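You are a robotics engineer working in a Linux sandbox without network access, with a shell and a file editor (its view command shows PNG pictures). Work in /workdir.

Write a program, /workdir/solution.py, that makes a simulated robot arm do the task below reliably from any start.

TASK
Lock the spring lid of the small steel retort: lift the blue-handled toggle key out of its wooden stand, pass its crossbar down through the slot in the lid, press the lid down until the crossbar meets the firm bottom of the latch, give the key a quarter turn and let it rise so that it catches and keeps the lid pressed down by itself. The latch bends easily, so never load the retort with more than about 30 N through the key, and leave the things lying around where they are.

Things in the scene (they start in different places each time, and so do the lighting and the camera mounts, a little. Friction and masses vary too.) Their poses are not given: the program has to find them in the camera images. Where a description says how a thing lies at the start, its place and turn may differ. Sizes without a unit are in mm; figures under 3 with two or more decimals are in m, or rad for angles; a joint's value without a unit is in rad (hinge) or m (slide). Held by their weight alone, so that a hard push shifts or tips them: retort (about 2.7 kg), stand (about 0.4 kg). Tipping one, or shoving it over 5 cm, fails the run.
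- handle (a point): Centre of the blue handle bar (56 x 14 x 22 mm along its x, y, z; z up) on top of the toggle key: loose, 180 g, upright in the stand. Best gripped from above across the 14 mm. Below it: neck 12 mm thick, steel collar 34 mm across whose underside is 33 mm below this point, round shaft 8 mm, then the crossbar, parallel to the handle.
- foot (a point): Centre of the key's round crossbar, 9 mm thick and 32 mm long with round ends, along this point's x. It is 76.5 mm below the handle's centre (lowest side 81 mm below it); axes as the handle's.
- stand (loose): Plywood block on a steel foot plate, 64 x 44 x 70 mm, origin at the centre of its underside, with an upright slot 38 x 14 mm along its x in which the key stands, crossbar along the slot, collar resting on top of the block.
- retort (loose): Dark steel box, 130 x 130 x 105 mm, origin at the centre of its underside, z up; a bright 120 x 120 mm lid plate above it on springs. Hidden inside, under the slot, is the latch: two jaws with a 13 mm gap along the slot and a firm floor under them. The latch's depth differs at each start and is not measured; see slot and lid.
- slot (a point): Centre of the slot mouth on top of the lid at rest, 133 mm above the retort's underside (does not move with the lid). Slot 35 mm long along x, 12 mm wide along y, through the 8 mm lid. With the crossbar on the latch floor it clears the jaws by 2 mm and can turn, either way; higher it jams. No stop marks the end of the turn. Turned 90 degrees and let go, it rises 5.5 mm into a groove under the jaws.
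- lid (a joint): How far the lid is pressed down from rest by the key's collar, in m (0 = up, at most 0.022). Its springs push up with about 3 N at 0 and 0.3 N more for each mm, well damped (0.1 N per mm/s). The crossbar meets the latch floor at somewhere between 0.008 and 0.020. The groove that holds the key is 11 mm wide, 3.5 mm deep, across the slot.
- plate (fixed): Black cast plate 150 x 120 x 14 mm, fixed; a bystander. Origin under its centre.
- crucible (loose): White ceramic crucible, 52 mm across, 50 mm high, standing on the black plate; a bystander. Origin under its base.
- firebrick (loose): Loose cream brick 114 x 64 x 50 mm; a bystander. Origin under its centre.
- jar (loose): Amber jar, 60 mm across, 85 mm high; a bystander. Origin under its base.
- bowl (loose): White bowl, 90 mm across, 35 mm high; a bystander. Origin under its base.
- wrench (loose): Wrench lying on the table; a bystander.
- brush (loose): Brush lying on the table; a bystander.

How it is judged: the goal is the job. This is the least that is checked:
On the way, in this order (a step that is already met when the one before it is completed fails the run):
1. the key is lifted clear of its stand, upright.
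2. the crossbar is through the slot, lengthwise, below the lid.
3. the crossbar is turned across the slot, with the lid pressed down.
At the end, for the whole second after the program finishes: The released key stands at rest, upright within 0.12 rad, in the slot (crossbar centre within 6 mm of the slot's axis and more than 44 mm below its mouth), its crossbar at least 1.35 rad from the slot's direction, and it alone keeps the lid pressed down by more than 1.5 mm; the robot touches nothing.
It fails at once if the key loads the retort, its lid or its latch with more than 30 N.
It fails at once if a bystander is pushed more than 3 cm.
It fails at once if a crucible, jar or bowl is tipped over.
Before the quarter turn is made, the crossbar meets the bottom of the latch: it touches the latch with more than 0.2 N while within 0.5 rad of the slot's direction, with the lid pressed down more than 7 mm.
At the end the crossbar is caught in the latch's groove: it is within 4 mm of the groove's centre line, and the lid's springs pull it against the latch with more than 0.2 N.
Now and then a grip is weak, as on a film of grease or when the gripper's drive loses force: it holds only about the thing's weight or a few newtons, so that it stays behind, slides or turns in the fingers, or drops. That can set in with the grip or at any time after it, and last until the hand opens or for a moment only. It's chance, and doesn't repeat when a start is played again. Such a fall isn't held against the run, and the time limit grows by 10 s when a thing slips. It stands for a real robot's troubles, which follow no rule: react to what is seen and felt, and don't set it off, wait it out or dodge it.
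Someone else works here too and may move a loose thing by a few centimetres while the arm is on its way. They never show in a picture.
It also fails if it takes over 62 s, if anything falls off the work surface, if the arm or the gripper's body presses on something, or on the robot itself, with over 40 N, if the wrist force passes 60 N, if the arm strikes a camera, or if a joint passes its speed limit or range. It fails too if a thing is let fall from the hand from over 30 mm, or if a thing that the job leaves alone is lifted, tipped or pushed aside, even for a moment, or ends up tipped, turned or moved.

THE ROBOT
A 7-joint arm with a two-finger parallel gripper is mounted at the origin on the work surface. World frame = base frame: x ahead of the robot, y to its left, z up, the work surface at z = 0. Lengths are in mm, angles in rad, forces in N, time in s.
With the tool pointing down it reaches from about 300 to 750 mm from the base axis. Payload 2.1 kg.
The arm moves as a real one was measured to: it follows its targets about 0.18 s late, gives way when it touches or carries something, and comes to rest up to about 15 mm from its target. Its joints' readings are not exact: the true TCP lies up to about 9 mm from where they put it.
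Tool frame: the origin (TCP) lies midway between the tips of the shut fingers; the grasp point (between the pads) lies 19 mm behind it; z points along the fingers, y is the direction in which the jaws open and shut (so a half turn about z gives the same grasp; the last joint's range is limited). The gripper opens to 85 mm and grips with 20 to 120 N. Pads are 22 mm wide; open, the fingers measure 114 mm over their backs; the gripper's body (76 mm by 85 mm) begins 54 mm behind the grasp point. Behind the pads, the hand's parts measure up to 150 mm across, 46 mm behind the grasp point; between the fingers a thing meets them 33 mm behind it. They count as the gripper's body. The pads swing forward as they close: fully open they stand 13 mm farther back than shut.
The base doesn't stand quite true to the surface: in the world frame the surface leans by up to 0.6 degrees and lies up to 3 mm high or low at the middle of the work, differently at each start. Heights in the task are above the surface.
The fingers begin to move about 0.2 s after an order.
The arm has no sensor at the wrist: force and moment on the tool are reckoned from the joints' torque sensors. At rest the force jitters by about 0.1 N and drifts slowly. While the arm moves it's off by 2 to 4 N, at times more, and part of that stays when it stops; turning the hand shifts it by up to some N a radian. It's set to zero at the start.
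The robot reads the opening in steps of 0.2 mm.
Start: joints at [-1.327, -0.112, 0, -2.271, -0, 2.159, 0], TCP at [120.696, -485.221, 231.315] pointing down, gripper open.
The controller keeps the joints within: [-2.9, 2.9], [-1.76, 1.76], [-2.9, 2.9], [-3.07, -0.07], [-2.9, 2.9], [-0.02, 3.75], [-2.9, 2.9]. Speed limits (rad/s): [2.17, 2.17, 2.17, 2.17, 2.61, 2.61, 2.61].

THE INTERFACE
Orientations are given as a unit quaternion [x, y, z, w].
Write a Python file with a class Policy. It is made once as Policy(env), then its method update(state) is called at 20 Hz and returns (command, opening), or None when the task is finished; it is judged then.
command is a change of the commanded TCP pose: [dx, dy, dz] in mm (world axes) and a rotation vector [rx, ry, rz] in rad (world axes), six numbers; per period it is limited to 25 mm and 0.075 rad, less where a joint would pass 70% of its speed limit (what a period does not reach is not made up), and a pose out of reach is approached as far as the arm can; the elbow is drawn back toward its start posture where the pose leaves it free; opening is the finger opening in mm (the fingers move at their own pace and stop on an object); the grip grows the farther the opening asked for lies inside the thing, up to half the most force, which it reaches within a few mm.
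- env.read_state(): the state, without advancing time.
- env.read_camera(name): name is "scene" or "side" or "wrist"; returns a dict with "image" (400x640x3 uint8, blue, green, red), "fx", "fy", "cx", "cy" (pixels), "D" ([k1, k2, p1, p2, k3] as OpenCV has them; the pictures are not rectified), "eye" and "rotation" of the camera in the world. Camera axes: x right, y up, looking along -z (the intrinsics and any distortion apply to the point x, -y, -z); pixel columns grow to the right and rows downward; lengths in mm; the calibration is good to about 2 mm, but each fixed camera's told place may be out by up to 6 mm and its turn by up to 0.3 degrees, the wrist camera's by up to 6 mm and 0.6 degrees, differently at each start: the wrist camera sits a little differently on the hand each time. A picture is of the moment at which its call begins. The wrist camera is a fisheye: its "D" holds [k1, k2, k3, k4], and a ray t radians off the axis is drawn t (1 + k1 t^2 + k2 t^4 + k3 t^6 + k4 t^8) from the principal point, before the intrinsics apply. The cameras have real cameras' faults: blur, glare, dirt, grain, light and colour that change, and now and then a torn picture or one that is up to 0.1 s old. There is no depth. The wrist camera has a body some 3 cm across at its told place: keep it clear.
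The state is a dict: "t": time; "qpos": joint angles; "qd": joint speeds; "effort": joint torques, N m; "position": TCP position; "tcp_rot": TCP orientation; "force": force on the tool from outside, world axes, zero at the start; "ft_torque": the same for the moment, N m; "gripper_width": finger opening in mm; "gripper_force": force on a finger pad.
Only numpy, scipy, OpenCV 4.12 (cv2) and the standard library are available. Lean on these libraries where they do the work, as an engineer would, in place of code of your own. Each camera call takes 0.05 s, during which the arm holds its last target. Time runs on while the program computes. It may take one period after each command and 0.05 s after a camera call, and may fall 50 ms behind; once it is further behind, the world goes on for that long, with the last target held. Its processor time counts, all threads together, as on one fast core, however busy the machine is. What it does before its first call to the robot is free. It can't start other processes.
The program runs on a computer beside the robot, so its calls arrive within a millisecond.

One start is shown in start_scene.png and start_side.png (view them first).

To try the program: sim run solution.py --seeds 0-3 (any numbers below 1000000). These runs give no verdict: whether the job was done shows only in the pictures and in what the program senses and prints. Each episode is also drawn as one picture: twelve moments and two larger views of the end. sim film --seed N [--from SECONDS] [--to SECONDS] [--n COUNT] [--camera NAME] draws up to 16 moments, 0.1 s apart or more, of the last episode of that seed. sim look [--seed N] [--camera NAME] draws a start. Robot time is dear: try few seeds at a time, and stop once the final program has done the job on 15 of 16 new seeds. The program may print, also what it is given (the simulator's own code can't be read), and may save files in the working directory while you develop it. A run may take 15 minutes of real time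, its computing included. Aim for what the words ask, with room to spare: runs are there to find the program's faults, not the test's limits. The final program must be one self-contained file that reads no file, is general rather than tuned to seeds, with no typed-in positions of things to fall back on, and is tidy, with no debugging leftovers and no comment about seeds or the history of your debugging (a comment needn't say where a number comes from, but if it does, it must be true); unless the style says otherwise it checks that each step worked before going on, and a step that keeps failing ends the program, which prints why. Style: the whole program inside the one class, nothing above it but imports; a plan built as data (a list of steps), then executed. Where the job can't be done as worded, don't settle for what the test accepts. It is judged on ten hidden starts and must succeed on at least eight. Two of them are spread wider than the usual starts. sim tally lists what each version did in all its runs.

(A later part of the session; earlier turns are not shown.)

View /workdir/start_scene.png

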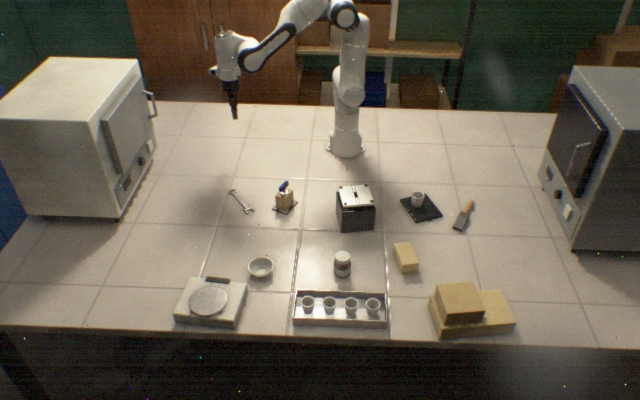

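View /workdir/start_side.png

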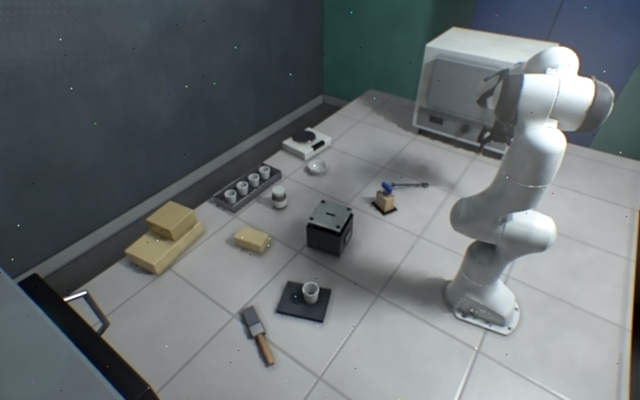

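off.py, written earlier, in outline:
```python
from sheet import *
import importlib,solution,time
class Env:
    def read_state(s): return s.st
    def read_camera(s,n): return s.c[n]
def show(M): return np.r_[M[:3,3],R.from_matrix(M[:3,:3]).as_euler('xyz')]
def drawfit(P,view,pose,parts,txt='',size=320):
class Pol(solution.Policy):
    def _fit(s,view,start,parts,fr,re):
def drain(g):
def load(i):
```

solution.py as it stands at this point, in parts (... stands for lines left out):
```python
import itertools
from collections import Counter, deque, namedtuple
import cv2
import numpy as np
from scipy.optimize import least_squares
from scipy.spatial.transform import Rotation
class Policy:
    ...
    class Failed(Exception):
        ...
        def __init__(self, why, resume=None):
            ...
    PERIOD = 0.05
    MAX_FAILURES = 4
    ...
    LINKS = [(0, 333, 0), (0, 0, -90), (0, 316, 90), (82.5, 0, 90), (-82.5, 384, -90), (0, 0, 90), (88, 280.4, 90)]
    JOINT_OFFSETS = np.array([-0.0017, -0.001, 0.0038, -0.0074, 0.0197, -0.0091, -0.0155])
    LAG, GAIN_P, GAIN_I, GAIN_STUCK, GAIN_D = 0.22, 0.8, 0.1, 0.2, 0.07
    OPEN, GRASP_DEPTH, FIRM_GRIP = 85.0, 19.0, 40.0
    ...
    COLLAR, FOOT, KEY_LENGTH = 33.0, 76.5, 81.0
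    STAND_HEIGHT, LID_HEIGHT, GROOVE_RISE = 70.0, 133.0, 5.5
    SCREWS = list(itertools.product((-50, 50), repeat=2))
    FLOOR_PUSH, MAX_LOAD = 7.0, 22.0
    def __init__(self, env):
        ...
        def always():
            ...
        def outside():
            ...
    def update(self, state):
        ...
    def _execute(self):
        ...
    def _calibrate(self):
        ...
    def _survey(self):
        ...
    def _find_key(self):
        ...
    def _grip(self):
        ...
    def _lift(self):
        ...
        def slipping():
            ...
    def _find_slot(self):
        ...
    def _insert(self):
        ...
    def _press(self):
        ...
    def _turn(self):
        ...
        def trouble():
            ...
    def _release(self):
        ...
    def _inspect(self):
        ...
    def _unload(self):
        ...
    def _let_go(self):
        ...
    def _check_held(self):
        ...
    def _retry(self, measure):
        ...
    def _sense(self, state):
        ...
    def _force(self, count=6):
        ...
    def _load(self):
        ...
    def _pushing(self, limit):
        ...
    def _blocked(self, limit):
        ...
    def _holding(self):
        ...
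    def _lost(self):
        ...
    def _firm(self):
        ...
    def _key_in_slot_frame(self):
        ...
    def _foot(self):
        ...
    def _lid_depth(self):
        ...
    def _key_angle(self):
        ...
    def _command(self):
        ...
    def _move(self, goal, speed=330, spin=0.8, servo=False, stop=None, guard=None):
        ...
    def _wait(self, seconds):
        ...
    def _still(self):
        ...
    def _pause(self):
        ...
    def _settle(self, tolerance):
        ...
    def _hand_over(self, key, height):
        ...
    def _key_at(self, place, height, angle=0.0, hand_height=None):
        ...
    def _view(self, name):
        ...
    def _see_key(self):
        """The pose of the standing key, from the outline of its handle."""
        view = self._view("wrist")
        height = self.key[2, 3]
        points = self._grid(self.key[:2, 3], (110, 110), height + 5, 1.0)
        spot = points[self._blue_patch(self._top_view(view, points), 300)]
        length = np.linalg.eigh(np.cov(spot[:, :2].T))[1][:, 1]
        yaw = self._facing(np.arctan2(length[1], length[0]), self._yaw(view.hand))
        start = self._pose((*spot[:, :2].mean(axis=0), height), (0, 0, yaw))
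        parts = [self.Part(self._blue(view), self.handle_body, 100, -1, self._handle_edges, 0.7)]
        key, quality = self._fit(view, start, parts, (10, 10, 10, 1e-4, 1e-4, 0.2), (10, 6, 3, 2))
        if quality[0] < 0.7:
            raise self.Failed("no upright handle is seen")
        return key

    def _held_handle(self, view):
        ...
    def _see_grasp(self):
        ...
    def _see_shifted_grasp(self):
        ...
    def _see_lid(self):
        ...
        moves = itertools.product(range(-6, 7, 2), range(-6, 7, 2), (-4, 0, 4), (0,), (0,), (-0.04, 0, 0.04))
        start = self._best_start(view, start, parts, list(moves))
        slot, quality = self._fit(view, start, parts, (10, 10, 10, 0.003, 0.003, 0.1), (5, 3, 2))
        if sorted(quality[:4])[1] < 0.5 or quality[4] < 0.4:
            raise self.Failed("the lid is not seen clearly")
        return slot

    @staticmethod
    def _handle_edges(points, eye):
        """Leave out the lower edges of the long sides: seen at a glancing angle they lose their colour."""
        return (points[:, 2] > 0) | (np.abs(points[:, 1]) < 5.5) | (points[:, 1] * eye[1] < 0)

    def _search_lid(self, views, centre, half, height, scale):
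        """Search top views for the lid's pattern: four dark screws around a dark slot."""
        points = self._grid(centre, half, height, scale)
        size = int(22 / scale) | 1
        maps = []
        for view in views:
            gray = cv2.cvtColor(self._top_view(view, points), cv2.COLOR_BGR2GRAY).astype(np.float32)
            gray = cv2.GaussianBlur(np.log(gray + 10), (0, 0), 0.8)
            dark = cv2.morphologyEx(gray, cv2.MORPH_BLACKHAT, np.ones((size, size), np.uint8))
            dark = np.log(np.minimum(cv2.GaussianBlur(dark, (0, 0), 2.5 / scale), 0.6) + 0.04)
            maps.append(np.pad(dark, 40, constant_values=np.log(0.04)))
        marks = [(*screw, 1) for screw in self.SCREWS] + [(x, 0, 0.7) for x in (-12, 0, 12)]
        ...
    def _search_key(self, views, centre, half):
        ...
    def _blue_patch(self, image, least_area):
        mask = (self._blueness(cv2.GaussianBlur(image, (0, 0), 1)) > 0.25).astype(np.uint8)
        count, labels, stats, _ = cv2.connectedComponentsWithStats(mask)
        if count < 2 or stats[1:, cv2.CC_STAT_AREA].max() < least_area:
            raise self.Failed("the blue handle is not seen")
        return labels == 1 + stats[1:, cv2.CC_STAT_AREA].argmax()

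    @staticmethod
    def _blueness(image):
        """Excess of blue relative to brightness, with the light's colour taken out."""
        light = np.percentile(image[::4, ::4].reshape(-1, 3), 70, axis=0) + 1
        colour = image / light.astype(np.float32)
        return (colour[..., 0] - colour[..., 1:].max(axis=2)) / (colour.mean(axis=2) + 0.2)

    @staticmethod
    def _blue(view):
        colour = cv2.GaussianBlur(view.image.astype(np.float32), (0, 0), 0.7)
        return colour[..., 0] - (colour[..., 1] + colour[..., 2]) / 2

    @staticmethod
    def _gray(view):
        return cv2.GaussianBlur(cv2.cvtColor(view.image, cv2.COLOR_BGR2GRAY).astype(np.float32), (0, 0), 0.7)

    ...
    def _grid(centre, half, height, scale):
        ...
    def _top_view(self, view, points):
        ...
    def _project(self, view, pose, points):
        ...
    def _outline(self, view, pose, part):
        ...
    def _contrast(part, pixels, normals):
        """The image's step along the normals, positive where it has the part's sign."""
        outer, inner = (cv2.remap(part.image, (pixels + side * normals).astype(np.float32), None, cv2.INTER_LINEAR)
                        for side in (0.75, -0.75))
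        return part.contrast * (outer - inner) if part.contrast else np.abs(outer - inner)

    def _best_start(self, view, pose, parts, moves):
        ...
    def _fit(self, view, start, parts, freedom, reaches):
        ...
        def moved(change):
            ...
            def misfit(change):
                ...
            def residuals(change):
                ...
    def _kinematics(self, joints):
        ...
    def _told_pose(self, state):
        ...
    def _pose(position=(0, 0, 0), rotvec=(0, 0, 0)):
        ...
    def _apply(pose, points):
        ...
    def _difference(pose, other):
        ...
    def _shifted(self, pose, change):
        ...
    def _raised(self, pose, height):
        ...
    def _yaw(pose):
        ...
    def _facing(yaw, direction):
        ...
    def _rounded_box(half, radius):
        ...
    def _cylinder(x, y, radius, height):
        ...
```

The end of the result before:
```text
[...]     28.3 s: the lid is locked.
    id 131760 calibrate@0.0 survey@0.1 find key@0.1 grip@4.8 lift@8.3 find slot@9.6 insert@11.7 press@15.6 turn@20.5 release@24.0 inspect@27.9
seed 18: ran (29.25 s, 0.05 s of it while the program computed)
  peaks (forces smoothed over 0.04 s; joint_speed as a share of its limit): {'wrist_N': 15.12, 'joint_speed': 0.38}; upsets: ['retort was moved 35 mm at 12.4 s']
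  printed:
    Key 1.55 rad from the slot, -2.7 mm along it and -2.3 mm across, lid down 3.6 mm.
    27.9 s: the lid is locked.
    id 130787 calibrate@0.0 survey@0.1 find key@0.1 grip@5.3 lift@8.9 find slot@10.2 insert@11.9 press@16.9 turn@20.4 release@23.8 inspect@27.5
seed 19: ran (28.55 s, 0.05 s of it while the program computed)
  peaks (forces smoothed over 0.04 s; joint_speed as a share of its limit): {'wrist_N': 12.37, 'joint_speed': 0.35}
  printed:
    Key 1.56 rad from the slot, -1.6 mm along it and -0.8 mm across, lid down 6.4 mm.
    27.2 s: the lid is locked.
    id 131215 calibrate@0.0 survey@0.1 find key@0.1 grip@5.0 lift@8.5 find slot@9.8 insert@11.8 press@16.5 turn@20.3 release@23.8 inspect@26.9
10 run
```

```bash
cd /workdir; cat > t12.py <<'E'
from off import *
import sys,glob
ids=[130436,131591,133435,130952,131393,129973,130112,131760,130787,131215,127801,131606,130947,131299,129713,128359,129056]
ims=[]
for i in ids:
    L,pics=load(i);e=Env();P=Pol(e)
    l=[l for l in L if l['step']=='turn'][-1];floor=33-(np.linalg.inv(l['slot'])@l['hand']@l['grasp'])[2,3]
    tag,c,st,mem=pics[-1];e.c={'wrist':c};e.st=st;P._sense(st);P.__dict__.update(mem)
    try: k=P._see_key();o=show(np.linalg.inv(P.slot)@k);print(i,'floor %.1f expect %.1f seen %.1f'%(floor,floor-5.5,33-o[2]),o[:2],o[5].round(2),P.q)
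    except P.Failed as x: print(i,x,P.q)
    ims.append(P.ims[-1])
sheet(ims,6)
E
python3 t12.py; python3 -c "
from off import *
trace(130787,11.5,28,5)"
```

View /workdir/m.png

```text
130436 floor 15.1 expect 9.6 seen 8.9 [-0.364 -0.986] 1.54 [0.94]
131591 floor 11.3 expect 5.8 seen 5.8 [-1.842 -0.442] 1.56 [0.97]
133435 floor 19.8 expect 14.3 seen 14.4 [-1.19 -0.5 ] 1.55 [0.9]
130952 floor 15.9 expect 10.4 seen 22.4 [0.955 7.151] 1.57 [0.84]
131393 floor 13.2 expect 7.7 seen 6.5 [ 0.591 -0.162] -1.55 [0.95]
129973 floor 19.5 expect 14.0 seen 25.7 [1.816 7.14 ] 1.56 [0.85]
130112 floor 12.5 expect 7.0 seen 6.8 [ 0.222 -0.05 ] 1.55 [0.98]
131760 floor 19.2 expect 13.7 seen 12.4 [-1.78  -0.869] 1.56 [0.84]
130787 floor 11.7 expect 6.2 seen 3.6 [-2.679 -2.261] 1.55 [0.86]
131215 floor 11.8 expect 6.3 seen 6.4 [-1.625 -0.798] 1.56 [0.77]
127801 floor 12.2 expect 6.7 seen 6.8 [-2.131  1.273] -1.57 [0.89]
131606 floor 11.5 expect 6.0 seen 5.2 [-1.482 -2.091] 1.56 [0.97]
130947 floor 15.4 expect 9.9 seen 9.8 [-0.613 -0.965] 1.55 [0.98]
131299 floor 15.6 expect 10.1 seen 9.9 [-2.17   0.657] 1.56 [0.86]
129713 floor 19.3 expect 13.8 seen 14.2 [-1.417  0.337] 1.55 [0.76]
128359 floor 18.3 expect 12.8 seen 12.0 [-0.921  0.893] -1.56 [0.87]
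129056 floor 13.5 expect 8.0 seen 6.8 [-0.806  1.56 ] -1.56 [1.]
11.65 find slot z 211.3 e[ 6.1  5.2 -3.9] cz  3.9 w13.1 g60 tz0.19 foot[15.   5.9 20.6] a[-0.021  0.01   0.025] F[-0.8 -1.2 -1.9]
11.90 insert    z 211.1 e[ 6.5 -2.8 -3.4] cz  7.6 w13.1 g60 tz0.17 foot[16.5  8.1 18.1] a[-0.021  0.013  0.019] F[-0.9  0.7 -2.4]
12.25 insert    z 211.0 e[12.   4.5  3.4] cz  0.2 w13.1 g60 tz0.04 foot[11.3 10.7 18. ] a[-0.007  0.003  0.02 ] F[ 0.3  1.2 -3. ]
12.50 insert    z 207.4 e[1.9 0.1 2. ] cz  2.5 w13.1 g60 tz0.09 foot[ 1.6  0.8 14.5] a[-0.     0.001  0.009] F[-1.1  1.  -1.4]
12.75 insert    z 205.1 e[ 0.1  1.3 -0.3] cz  5.3 w13.1 g60 tz0.17 foot[-0.5  1.1 12.2] a[-0.001  0.     0.006] F[-1.   0.8 -4.2]
13.00 insert    z 205.7 e[-0.4 -0.8  0.3] cz  4.4 w13.1 g60 tz-0.07 foot[-20.5 -27.6  12.8] a[-0.003 -0.001  0.002] F[ 0.7 -0.1 -1.5]
13.35 insert    z 205.7 e[-13.3  -6.1   0.2] cz  4.1 w13.1 g60 tz0.38 foot[-21.1 -25.9  12.8] a[-0.    -0.001  0.   ] F[-2.  -0.6 -2.1]
13.60 insert    z 208.3 e[-18.8  -6.6   2.8] cz -1.9 w13.1 g60 tz0.25 foot[-15.7 -15.7  15.4] a[ 0.007 -0.009  0.001] F[-1.5  0.1 -1.4]
13.85 insert    z 204.5 e[-5.3 -1.8 -1. ] cz  6.3 w13.1 g60 tz0.29 foot[-3.6 -3.5 11.5] a[ 0.005 -0.009 -0.   ] F[-1.5  1.2 -3. ]
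14.10 insert    z 204.8 e[-1.8 -0.8 -0.8] cz  4.3 w13.1 g60 tz0.17 foot[-1.  -1.3 11.8] a[ 0.002 -0.005 -0.001] F[-0.8 -0.7 -2.3]
14.35 insert    z 205.7 e[-1.8 -0.5  0.2] cz  3.5 w13.1 g60 tz0.03 foot[-1.3 -1.2 12.7] a[ 0.001 -0.002 -0.001] F[-0.1 -0.6 -2. ]
14.70 insert    z 205.5 e[-0.8 -0.3  0.3] cz  3.4 w13.1 g60 tz0.09 foot[-0.5 -0.6 12.2] a[ 0.    -0.    -0.002] F[-0.6  0.7 -0.5]
14.95 insert    z 205.0 e[-0.8 -0.1  3.2] cz -0.6 w13.1 g60 tz0.17 foot[-0.7 -0.5 11.7] a[-0.001  0.001 -0.001] F[-0.9  0.5 -0. ]
15.20 insert    z 201.3 e[-1.7 -0.3  6.2] cz -4.1 w13.1 g60 tz0.08 foot[-1.7 -1.3  8.1] a[-0.005  0.006 -0.002] F[-0.8  0.8 -0.1]
15.45 insert    z 195.6 e[0.9 0.3 8.1] cz -6.8 w13.1 g60 tz0.16 foot[0.5 0.5 2.4] a[-0.003  0.005 -0.002] F[-0.7  1.3  0.3]
15.70 insert    z 188.4 e[2.4 0.6 8.5] cz -7.8 w13.1 g60 tz0.17 foot[ 1.7  1.3 -4.8] a[-0.003  0.005 -0.003] F[-1.6  2.5  2.1]
15.95 insert    z 180.6 e[1.8 0.3 8.3] cz -7.8 w13.1 g60 tz-0.02 foot[  1.5   1.  -12.7] a[-0.001  0.001 -0.003] F[-0.   1.4  0.8]
16.20 insert    z 173.0 e[1.  0.2 8.4] cz -8.3 w13.1 g60 tz-0.12 foot[  0.9   0.6 -20.2] a[-0.    -0.    -0.004] F[0.5 2.3 1.4]
16.45 insert    z 165.0 e[0.2 0.2 7.4] cz -7.1 w13.1 g60 tz0.40 foot[  0.1   0.2 -28.3] a[-0.001  0.    -0.003] F[-2.1  0.5 -0.1]
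16.70 insert    z 158.2 e[0.1 0.1 4.7] cz -4.0 w13.1 g60 tz-0.07 foot[  0.1   0.1 -35. ] a[-0.     0.    -0.002] F[ 0.4  0.9 -0. ]
16.95 press     z 154.6 e[0.1 0.  3.1] cz -2.7 w13.1 g60 tz0.02 foot[  0.2   0.1 -38.6] a[ 0.    -0.    -0.001] F[0.1 0.6 0.4]
17.20 press     z 152.9 e[0.  0.  4.3] cz -3.9 w13.1 g60 tz-0.07 foot[  0.    0.1 -40.4] a[ 0.    -0.    -0.001] F[0.1 2.  2. ]
17.45 press     z 149.9 e[-0.   0.   4.4] cz -3.9 w13.1 g60 tz-0.01 foot[ -0.   -0.  -43.3] a[ 0.     0.    -0.001] F[0.1 1.  0.9]
17.70 press     z 148.1 e[0.5 0.1 5.6] cz -5.2 w13.1 g60 tz0.07 foot[  0.5   0.3 -45.1] a[ 0.001 -0.001 -0.001] F[-0.8  0.9  4.1]
17.95 press     z 148.1 e[0.5 0.1 8.5] cz -8.1 w13.1 g60 tz0.07 foot[  0.5   0.4 -45.2] a[ 0.001 -0.001 -0.001] F[-0.6  0.8  4.7]
18.20 press     z 147.2 e[ 0.5  0.1 10.6] cz-10.2 w13.1 g60 tz0.16 foot[  0.5   0.4 -46.1] a[ 0.002 -0.002 -0.001] F[-0.8  0.4  4.9]
18.45 press     z 145.5 e[ 0.5  0.1 11.9] cz-11.5 w13.1 g60 tz0.06 foot[  0.5   0.4 -47.8] a[ 0.001 -0.001 -0.001] F[-0.4  0.1  6.4]
18.70 press     z 143.6 e[ 0.5  0.1 13.1] cz-12.7 w13.1 g60 tz0.11 foot[  0.5   0.3 -49.6] a[ 0.001 -0.001 -0.001] F[-0.3  0.7  6. ]
18.95 press     z 141.7 e[ 0.5  0.1 14.2] cz-13.8 w13.1 g61 tz-0.06 foot[  0.4   0.3 -51.5] a[ 0.001 -0.001 -0.001] F[0.2 2.  6.5]
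19.20 press     z 139.9 e[ 0.5  0.1 15.3] cz-14.9 w13.1 g61 tz0.07 foot[  0.4   0.3 -53.4] a[ 0.001 -0.001 -0.001] F[-0.3  2.4  7.3]
19.45 press     z 138.3 e[ 0.5  0.1 16.8] cz-16.4 w13.1 g61 tz0.08 foot[  0.5   0.3 -54.9] a[ 0.001 -0.001 -0.001] F[-1.2 -0.3 10.4]
19.70 press     z 138.3 e[ 0.5  0.1 19.7] cz-19.3 w13.1 g61 tz0.09 foot[  0.4   0.3 -55. ] a[ 0.001 -0.001 -0.001] F[-0.6 -0.3 10.8]
19.95 press     z 138.2 e[ 0.5  0.1 22.7] cz-22.2 w13.1 g62 tz0.09 foot[  0.4   0.3 -55. ] a[ 0.001 -0.001 -0.001] F[-1.2 -0.1 12.9]
20.20 press     z 138.2 e[ 0.4  0.1 23.2] cz-22.8 w13.1 g62 tz0.07 foot[  0.4   0.3 -55.1] a[ 0.001 -0.001 -0.001] F[-1.2 -0.4 14.1]
20.45 turn      z 138.2 e[ 0.4  0.1 23.2] cz-22.8 w13.1 g62 tz0.04 foot[  0.4   0.3 -55.1] a[ 0.001 -0.001 -0.001] F[-1.2 -0.4 14.3]
20.70 turn      z 138.2 e[ 0.4  0.3 23.2] cz-22.8 w13.1 g62 tz0.28 foot[  0.3   0.5 -55.1] a[ 0.002 -0.001  0.016] F[-1.4  0.1 12.3]
20.95 turn      z 138.2 e[ 0.4  0.8 23.2] cz-22.8 w13.1 g62 tz-0.10 foot[ -0.    1.  -55.1] a[ 0.002 -0.001  0.079] F[ 0.9  1.9 11.3]
21.20 turn      z 138.2 e[ 0.3  1.4 23.2] cz-22.8 w13.1 g62 tz0.21 foot[ -0.4   1.5 -55.1] a[ 0.002 -0.001  0.19 ] F[-0.4  0.1 12.1]
21.45 turn      z 138.1 e[ 0.3  1.7 23.2] cz-22.8 w13.1 g62 tz0.29 foot[ -0.5   1.7 -55.1] a[ 0.003 -0.001  0.336] F[-1.2  1.4 13.3]
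21.70 turn      z 138.1 e[ 0.3  1.4 23.2] cz-22.8 w13.1 g62 tz0.25 foot[ -0.4   1.5 -55.1] a[ 0.003 -0.001  0.49 ] F[-1.4  2.4 14.7]
21.95 turn      z 138.1 e[ 0.4  1.  23.2] cz-22.8 w13.1 g62 tz0.25 foot[ -0.2   1.2 -55.1] a[ 0.003 -0.002  0.645] F[-0.5  2.1 13.6]
22.20 turn      z 138.1 e[ 0.5  0.7 23.2] cz-22.8 w13.1 g62 tz0.47 foot[  0.    0.9 -55.1] a[ 0.002 -0.002  0.802] F[-0.2  0.5 13.7]
22.45 turn      z 138.1 e[ 0.5  0.4 23.2] cz-22.7 w13.1 g62 tz0.42 foot[  0.3   0.6 -55.1] a[ 0.    -0.002  0.96 ] F[ 0.6  1.  14.3]
22.70 turn      z 138.1 e[ 0.6  0.  23.1] cz-22.7 w13.1 g62 tz0.63 foot[  0.5   0.2 -55.2] a[-0.001 -0.001  1.119] F[ 0.1  0.2 13.3]
22.95 turn      z 138.0 e[ 0.5 -0.2 23.1] cz-22.7 w13.1 g62 tz0.70 foot[  0.5  -0.1 -55.2] a[-0.001 -0.001  1.276] F[ 0.4  0.3 15.3]
23.20 turn      z 138.0 e[ 0.4 -0.4 23.1] cz-22.7 w13.1 g62 tz0.80 foot[  0.5  -0.2 -55.2] a[-0.001 -0.     1.412] F[ 0.8 -0.3 15.7]
23.45 turn      z 138.0 e[ 0.4 -0.4 23.1] cz-22.6 w13.1 g62 tz0.82 foot[  0.5  -0.3 -55.2] a[-0.001 -0.     1.504] F[ 0.6 -0.6 17.8]
23.70 turn      z 138.0 e[ 0.3 -0.4 23.1] cz-22.6 w13.1 g62 tz0.58 foot[  0.5  -0.3 -55.2] a[-0.    0.    1.55] F[ 0.4  0.8 16.2]
23.95 release   z 138.0 e[ 0.3 -0.4 19.5] cz-19.1 w13.1 g62 tz0.62 foot[  0.4  -0.3 -55.2] a[-0.     0.     1.559] F[ 1.8  0.8 16.2]
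24.20 release   z 138.1 e[ 0.3 -0.4 15.1] cz-14.6 w13.1 g62 tz0.67 foot[  0.4  -0.3 -55.1] a[-0.     0.     1.559] F[ 3.1  1.  13.2]
24.45 release   z 138.2 e[ 0.2 -0.5 10.6] cz-10.2 w13.1 g61 tz0.64 foot[  0.3  -0.4 -55.1] a[-0.     0.     1.559] F[ 4.1  1.4 10.8]
24.70 release   z 138.3 e[-0.9 -0.7  6.2] cz -5.8 w13.1 g61 tz0.98 foot[ -0.8  -1.2 -55. ] a[0.003 0.003 1.559] F[ 4.1 -0.8  6.9]
24.95 release   z 138.4 e[-1.8 -0.8  1.9] cz -1.4 w13.1 g61 tz1.00 foot[ -1.6  -1.8 -54.8] a[0.005 0.004 1.559] F[ 5.5 -0.6  6.3]
25.20 release   z 139.6 e[-1.9 -0.9 -1.5] cz  1.9 w13.1 g61 tz0.71 foot[ -1.7  -1.8 -53.7] a[0.005 0.004 1.559] F[4.  0.9 5.4]
25.45 release   z 141.8 e[-1.8 -0.8 -3.7] cz  4.1 w13.1 g60 tz0.66 foot[ -1.6  -1.7 -51.4] a[0.003 0.003 1.559] F[2.3 0.3 3.1]
25.70 release   z 143.5 e[-1.7 -0.8 -2. ] cz  2.4 w13.1 g60 tz0.60 foot[ -1.4  -1.6 -49.7] a[0.002 0.002 1.559] F[2.3 0.2 4.2]
25.95 release   z 143.5 e[-1.7 -0.8 -2. ] cz  2.4 w13.1 g60 tz0.60 foot[ -1.4  -1.6 -49.7] a[0.002 0.002 1.559] F[2.4 0.3 4. ]
26.20 release   z 143.6 e[-1.6 -0.8 -1.9] cz  2.4 w13.1 g60 tz0.56 foot[ -1.3  -1.5 -49.6] a[0.002 0.002 1.557] F[1.7 0.2 3.4]
26.45 release   z 143.7 e[-1.6 -0.7 -1.9] cz  2.3 w13.1 g60 tz0.61 foot[ -1.2  -1.5 -49.6] a[0.001 0.003 1.557] F[ 1.8 -0.1  2.3]
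26.70 release   z 143.7 e[-1.5 -0.7 -1.8] cz  2.3 w13.1 g60 tz0.62 foot[ -1.2  -1.4 -49.5] a[0.001 0.003 1.556] F[ 1.  -0.5  1.7]
26.95 release   z 145.5 e[ 0.4  1.5 -0. ] cz  0.4 w48.8 g0 tz0.49 foot[ -0.2   1.5 -47.7] a[-0.002 -0.     1.558] F[2.2 1.7 2.5]
27.20 release   z 146.2 e[  1.1  -0.1 -21.9] cz 22.0 w83.6 g0 tz0.70 F[ 1.9 -3.7 -1.4]
27.45 release   z 162.0 e[  3.6   0.4 -28.6] cz 28.6 w85.0 g0 tz0.68 F[ 3.7 -3.5 -1.1]
27.70 inspect   z 185.8 e[ 3.4  0.6 -4.8] cz  4.9 w85.0 g0 tz0.78 F[ 2.9 -3.8  2.3]
```

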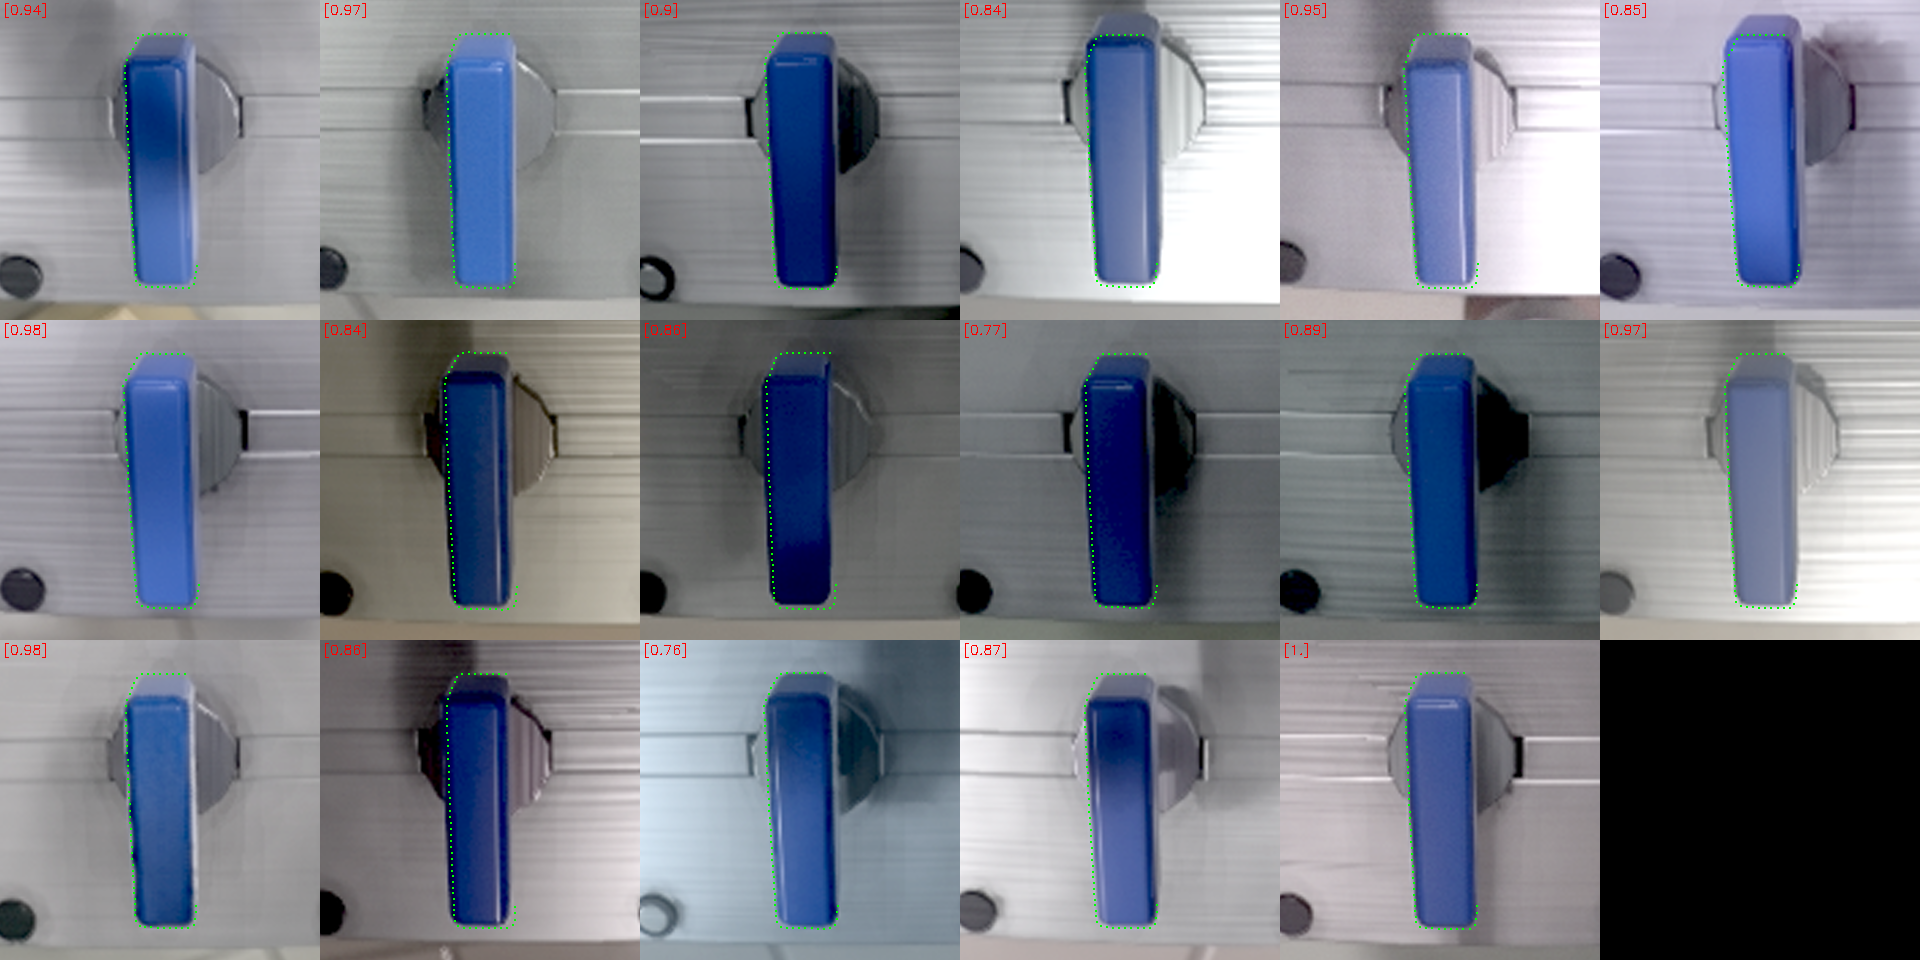

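```bash
cd /workdir; python3 - <<'E'
exec(open('ed.py').read())
between('''        parts = [self.Part(self._blue(view), self.handle_body, 100''','''        if quality[0] < 0.7''','''        # The handle's end face can mirror its surroundings, so its height is taken as roughly known.
        blue = [self.Part(self._blue(view), self.handle_body, 100, -1, self._handle_edges)]
        moves = itertools.product(np.arange(-9, 9.1, 0.75), np.arange(-6, 6.1), (0,), (0,), (0,), np.arange(-0.2, 0.21, 0.05))
        key = self._best_start(view, start, blue, list(moves))
        key, _ = self._fit(view, key, blue, (3, 3, 2, 1e-4, 1e-4, 0.1), (4,))
        colour = [self.Part(self._colour(view), self.handle_body, 100, 0, self._handle_edges)]
        key, quality = self._fit(view, key, colour, (3, 3, 4, 1e-4, 1e-4, 0.1), (3, 2))
''')
rep('''        return part.contrast * (outer - inner) if part.contrast else np.abs(outer - inner)''','''        if part.contrast:
            return part.contrast * (outer - inner)
        return np.linalg.norm(np.atleast_3d(outer - inner), axis=2)''')
between('''    @staticmethod
    def _blue(view)''','''    @staticmethod
    def _grid''','''    @staticmethod
    def _colour(view):
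        return cv2.GaussianBlur(view.image.astype(np.float32), (0, 0), 0.7)

    def _blue(self, view):
        return self._colour(view) @ np.float32((1, -0.5, -0.5))

    def _gray(self, view):
        return cv2.cvtColor(self._colour(view), cv2.COLOR_BGR2GRAY)

''')
save()
E
cat > t13.py <<'E'
from off import *
ids=[130436,131591,133435,130952,131393,129973,130112,131760,130787,131215,127801,131606,130947,131299,129713,128359,129056,131314]
ims=[];tt=[]
for i in ids:
    L,pics=load(i);e=Env();P=Pol(e);out=[]
    l=[l for l in L if l['step']=='turn'][-1];floor=33-(np.linalg.inv(l['slot'])@l['hand']@l['grasp'])[2,3]
    ref=[m['key'] for t,c,s,m in pics if t=='find slot'][0];prev=None
    for tag,c,st,mem in pics:
        if tag not in('find key','grip','inspect') : continue
        e.c={'wrist':c};e.st=st;P._sense(st);P.__dict__.update(mem)
        if tag!='inspect' and P.key[2,3]>130: continue
        if tag=='grip' and prev is not None: P.key=prev
        try:
            t=time.time();k=P._see_key();tt.append(time.time()-t);prev=k
            if tag=='inspect': o=show(np.linalg.inv(P.slot)@k);out.append(f"| d{33-o[2]-(floor-5.5):.1f} {o[:2].round(1)} {P.q}");ims.append(cv2.resize(P.ims[-1],(210,210)))
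            else:
                out.append(f"{show(np.linalg.inv(ref)@k)[:3].round(1)}{P.q[0]:.2f}");last=P.ims[-1]
        except P.Failed as x: out.append(f'FAIL{P.q}')
    ims.append(cv2.resize(last,(210,210)));print(i,*out)
print(np.mean(tt));sheet(ims,9)
E
python3 t13.py
```

View /workdir/m.png

```text
130436 [ 1.1 -1.2 -4.5]0.87 [ 0.9  0.4 -2.6]0.86 [ 0.4  0.2 -1.3]0.73 | d2.1 [0.3 0.2] [0.97]
131591 [ 1.3  1.1 -4.1]0.79 [ 1.2  0.4 -2.5]0.94 [ 1.6 -0.2 -2.2]0.83 | d2.3 [-2.9  0.6] [0.83]
133435 [ 1.  -0.7 -3.6]1.00 [ 1.1 -0.2 -2.7]1.00 [ 1.  0. -2.]0.92 | d2.1 [-1.3  0.3] [0.97]
130952 [ 0.8  0.5 -3.8]0.95 [ 1.1  0.3 -2.6]0.97 [ 0.2  0.2 -0.7]0.91 | d0.9 [-0.7 -0.6] [0.84]
131393 [ 0.9 -0.8 -3.9]0.92 [ 1.3 -0.2 -2.9]1.00 [ 1.2 -0.1 -2.2]0.95 | d1.7 [ 0.2 -1.4] [0.79]
129973 [ 2.1 -0.9 -3.9]1.00 [ 1.3 -0.4 -2.7]1.00 [ 1.  -0.1 -1.8]0.89 | d1.0 [-0.7 -0.1] [1.]
130112 [ 1.5 -0.1 -3.7]1.00 [ 1.4 -0.  -2.7]1.00 [-0.2  0.2 -0.2]0.84 | d2.2 [0.5 1. ] [0.94]
131760 [ 1.1  0.8 -4.1]0.85 [ 1.   0.3 -3. ]0.81 [ 1.   0.  -1.9]0.73 | d0.9 [-1.2  0. ] [0.83]
130787 [ 1.4 -0.4 -3.8]1.00 [ 1.4 -0.1 -2.7]1.00 [-0.4  0.3 -0.2]0.86 | d3.5 [-1.   0.8] [0.81]
131215 [ 0.8 -0.4 -4.9]0.95 [ 1.4 -0.3 -3.3]0.87 [ 1.   0.1 -2. ]0.88 | d2.4 [-0.6  0.4] [1.]
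127801 [ 1.3 -1.  -3.2]0.79 [ 1.4 -0.8 -3. ]0.83 [ 1.7 -1.  -2.8]0.77 | d2.2 [-1.9  0.3] [0.98]
131606 [ 1.4 -0.1 -4.6]0.84 [ 1.3 -0.  -2.8]0.89 [ 1.7 -0.3 -2.3]0.84 | d1.3 [-1.2 -1.2] [0.74]
130947 [ 1.2 -0.3 -3.2]1.00 [ 0.7  0.  -1.8]0.98 [ 0.8  0.  -1.6]0.94 [ 0.7  0.1 -1.1]0.92 | d2.9 [-0.4  0.6] [0.89]
131299 [ 1.5 -0.2 -5.7]0.70 [ 1.3  0.2 -3.5]0.83 [ 1.2  0.  -2.8]0.83 [ 1.2  0.  -2.8]0.83 [ 1.2  0.  -2.7]0.76 | d2.4 [-1.5  1.8] [0.76]
129713 [ 2.3 -1.2 -5.8]0.98 [ 1.6 -0.4 -3.5]0.98 [ 1.2 -0.3 -2.3]0.97 | d2.2 [-1.5  1. ] [1.]
128359 [ 1.   0.8 -3.1]0.97 [ 1.3  0.2 -2.8]0.98 [ 0.7  0.2 -1.2]0.88 [ 0.9  0.6 -3.1]0.98 [ 0.9  0.2 -2.4]0.97 [ 0.9  0.1 -1.5]0.86 | d1.7 [-0.8 -0.2] [0.97]
129056 [-0.1  0.5 -2.6]0.94 [ 0.5  0.5 -1.8]0.87 [ 0.4 -0.1 -1. ]0.75 | d0.2 [-0.8  0.9] [0.97]
131314 [-1.4 -5.9 -2.9]0.98 [-1.1 -5.9 -2.7]0.97 [-2.8 -5.4 -0.1]0.83 [ 1.2 -0.3 -3.2]0.95 [ 1.2 -0.2 -2.2]0.95 [ 0.7  0.1 -1.1]0.95
0.09666636288166046
```

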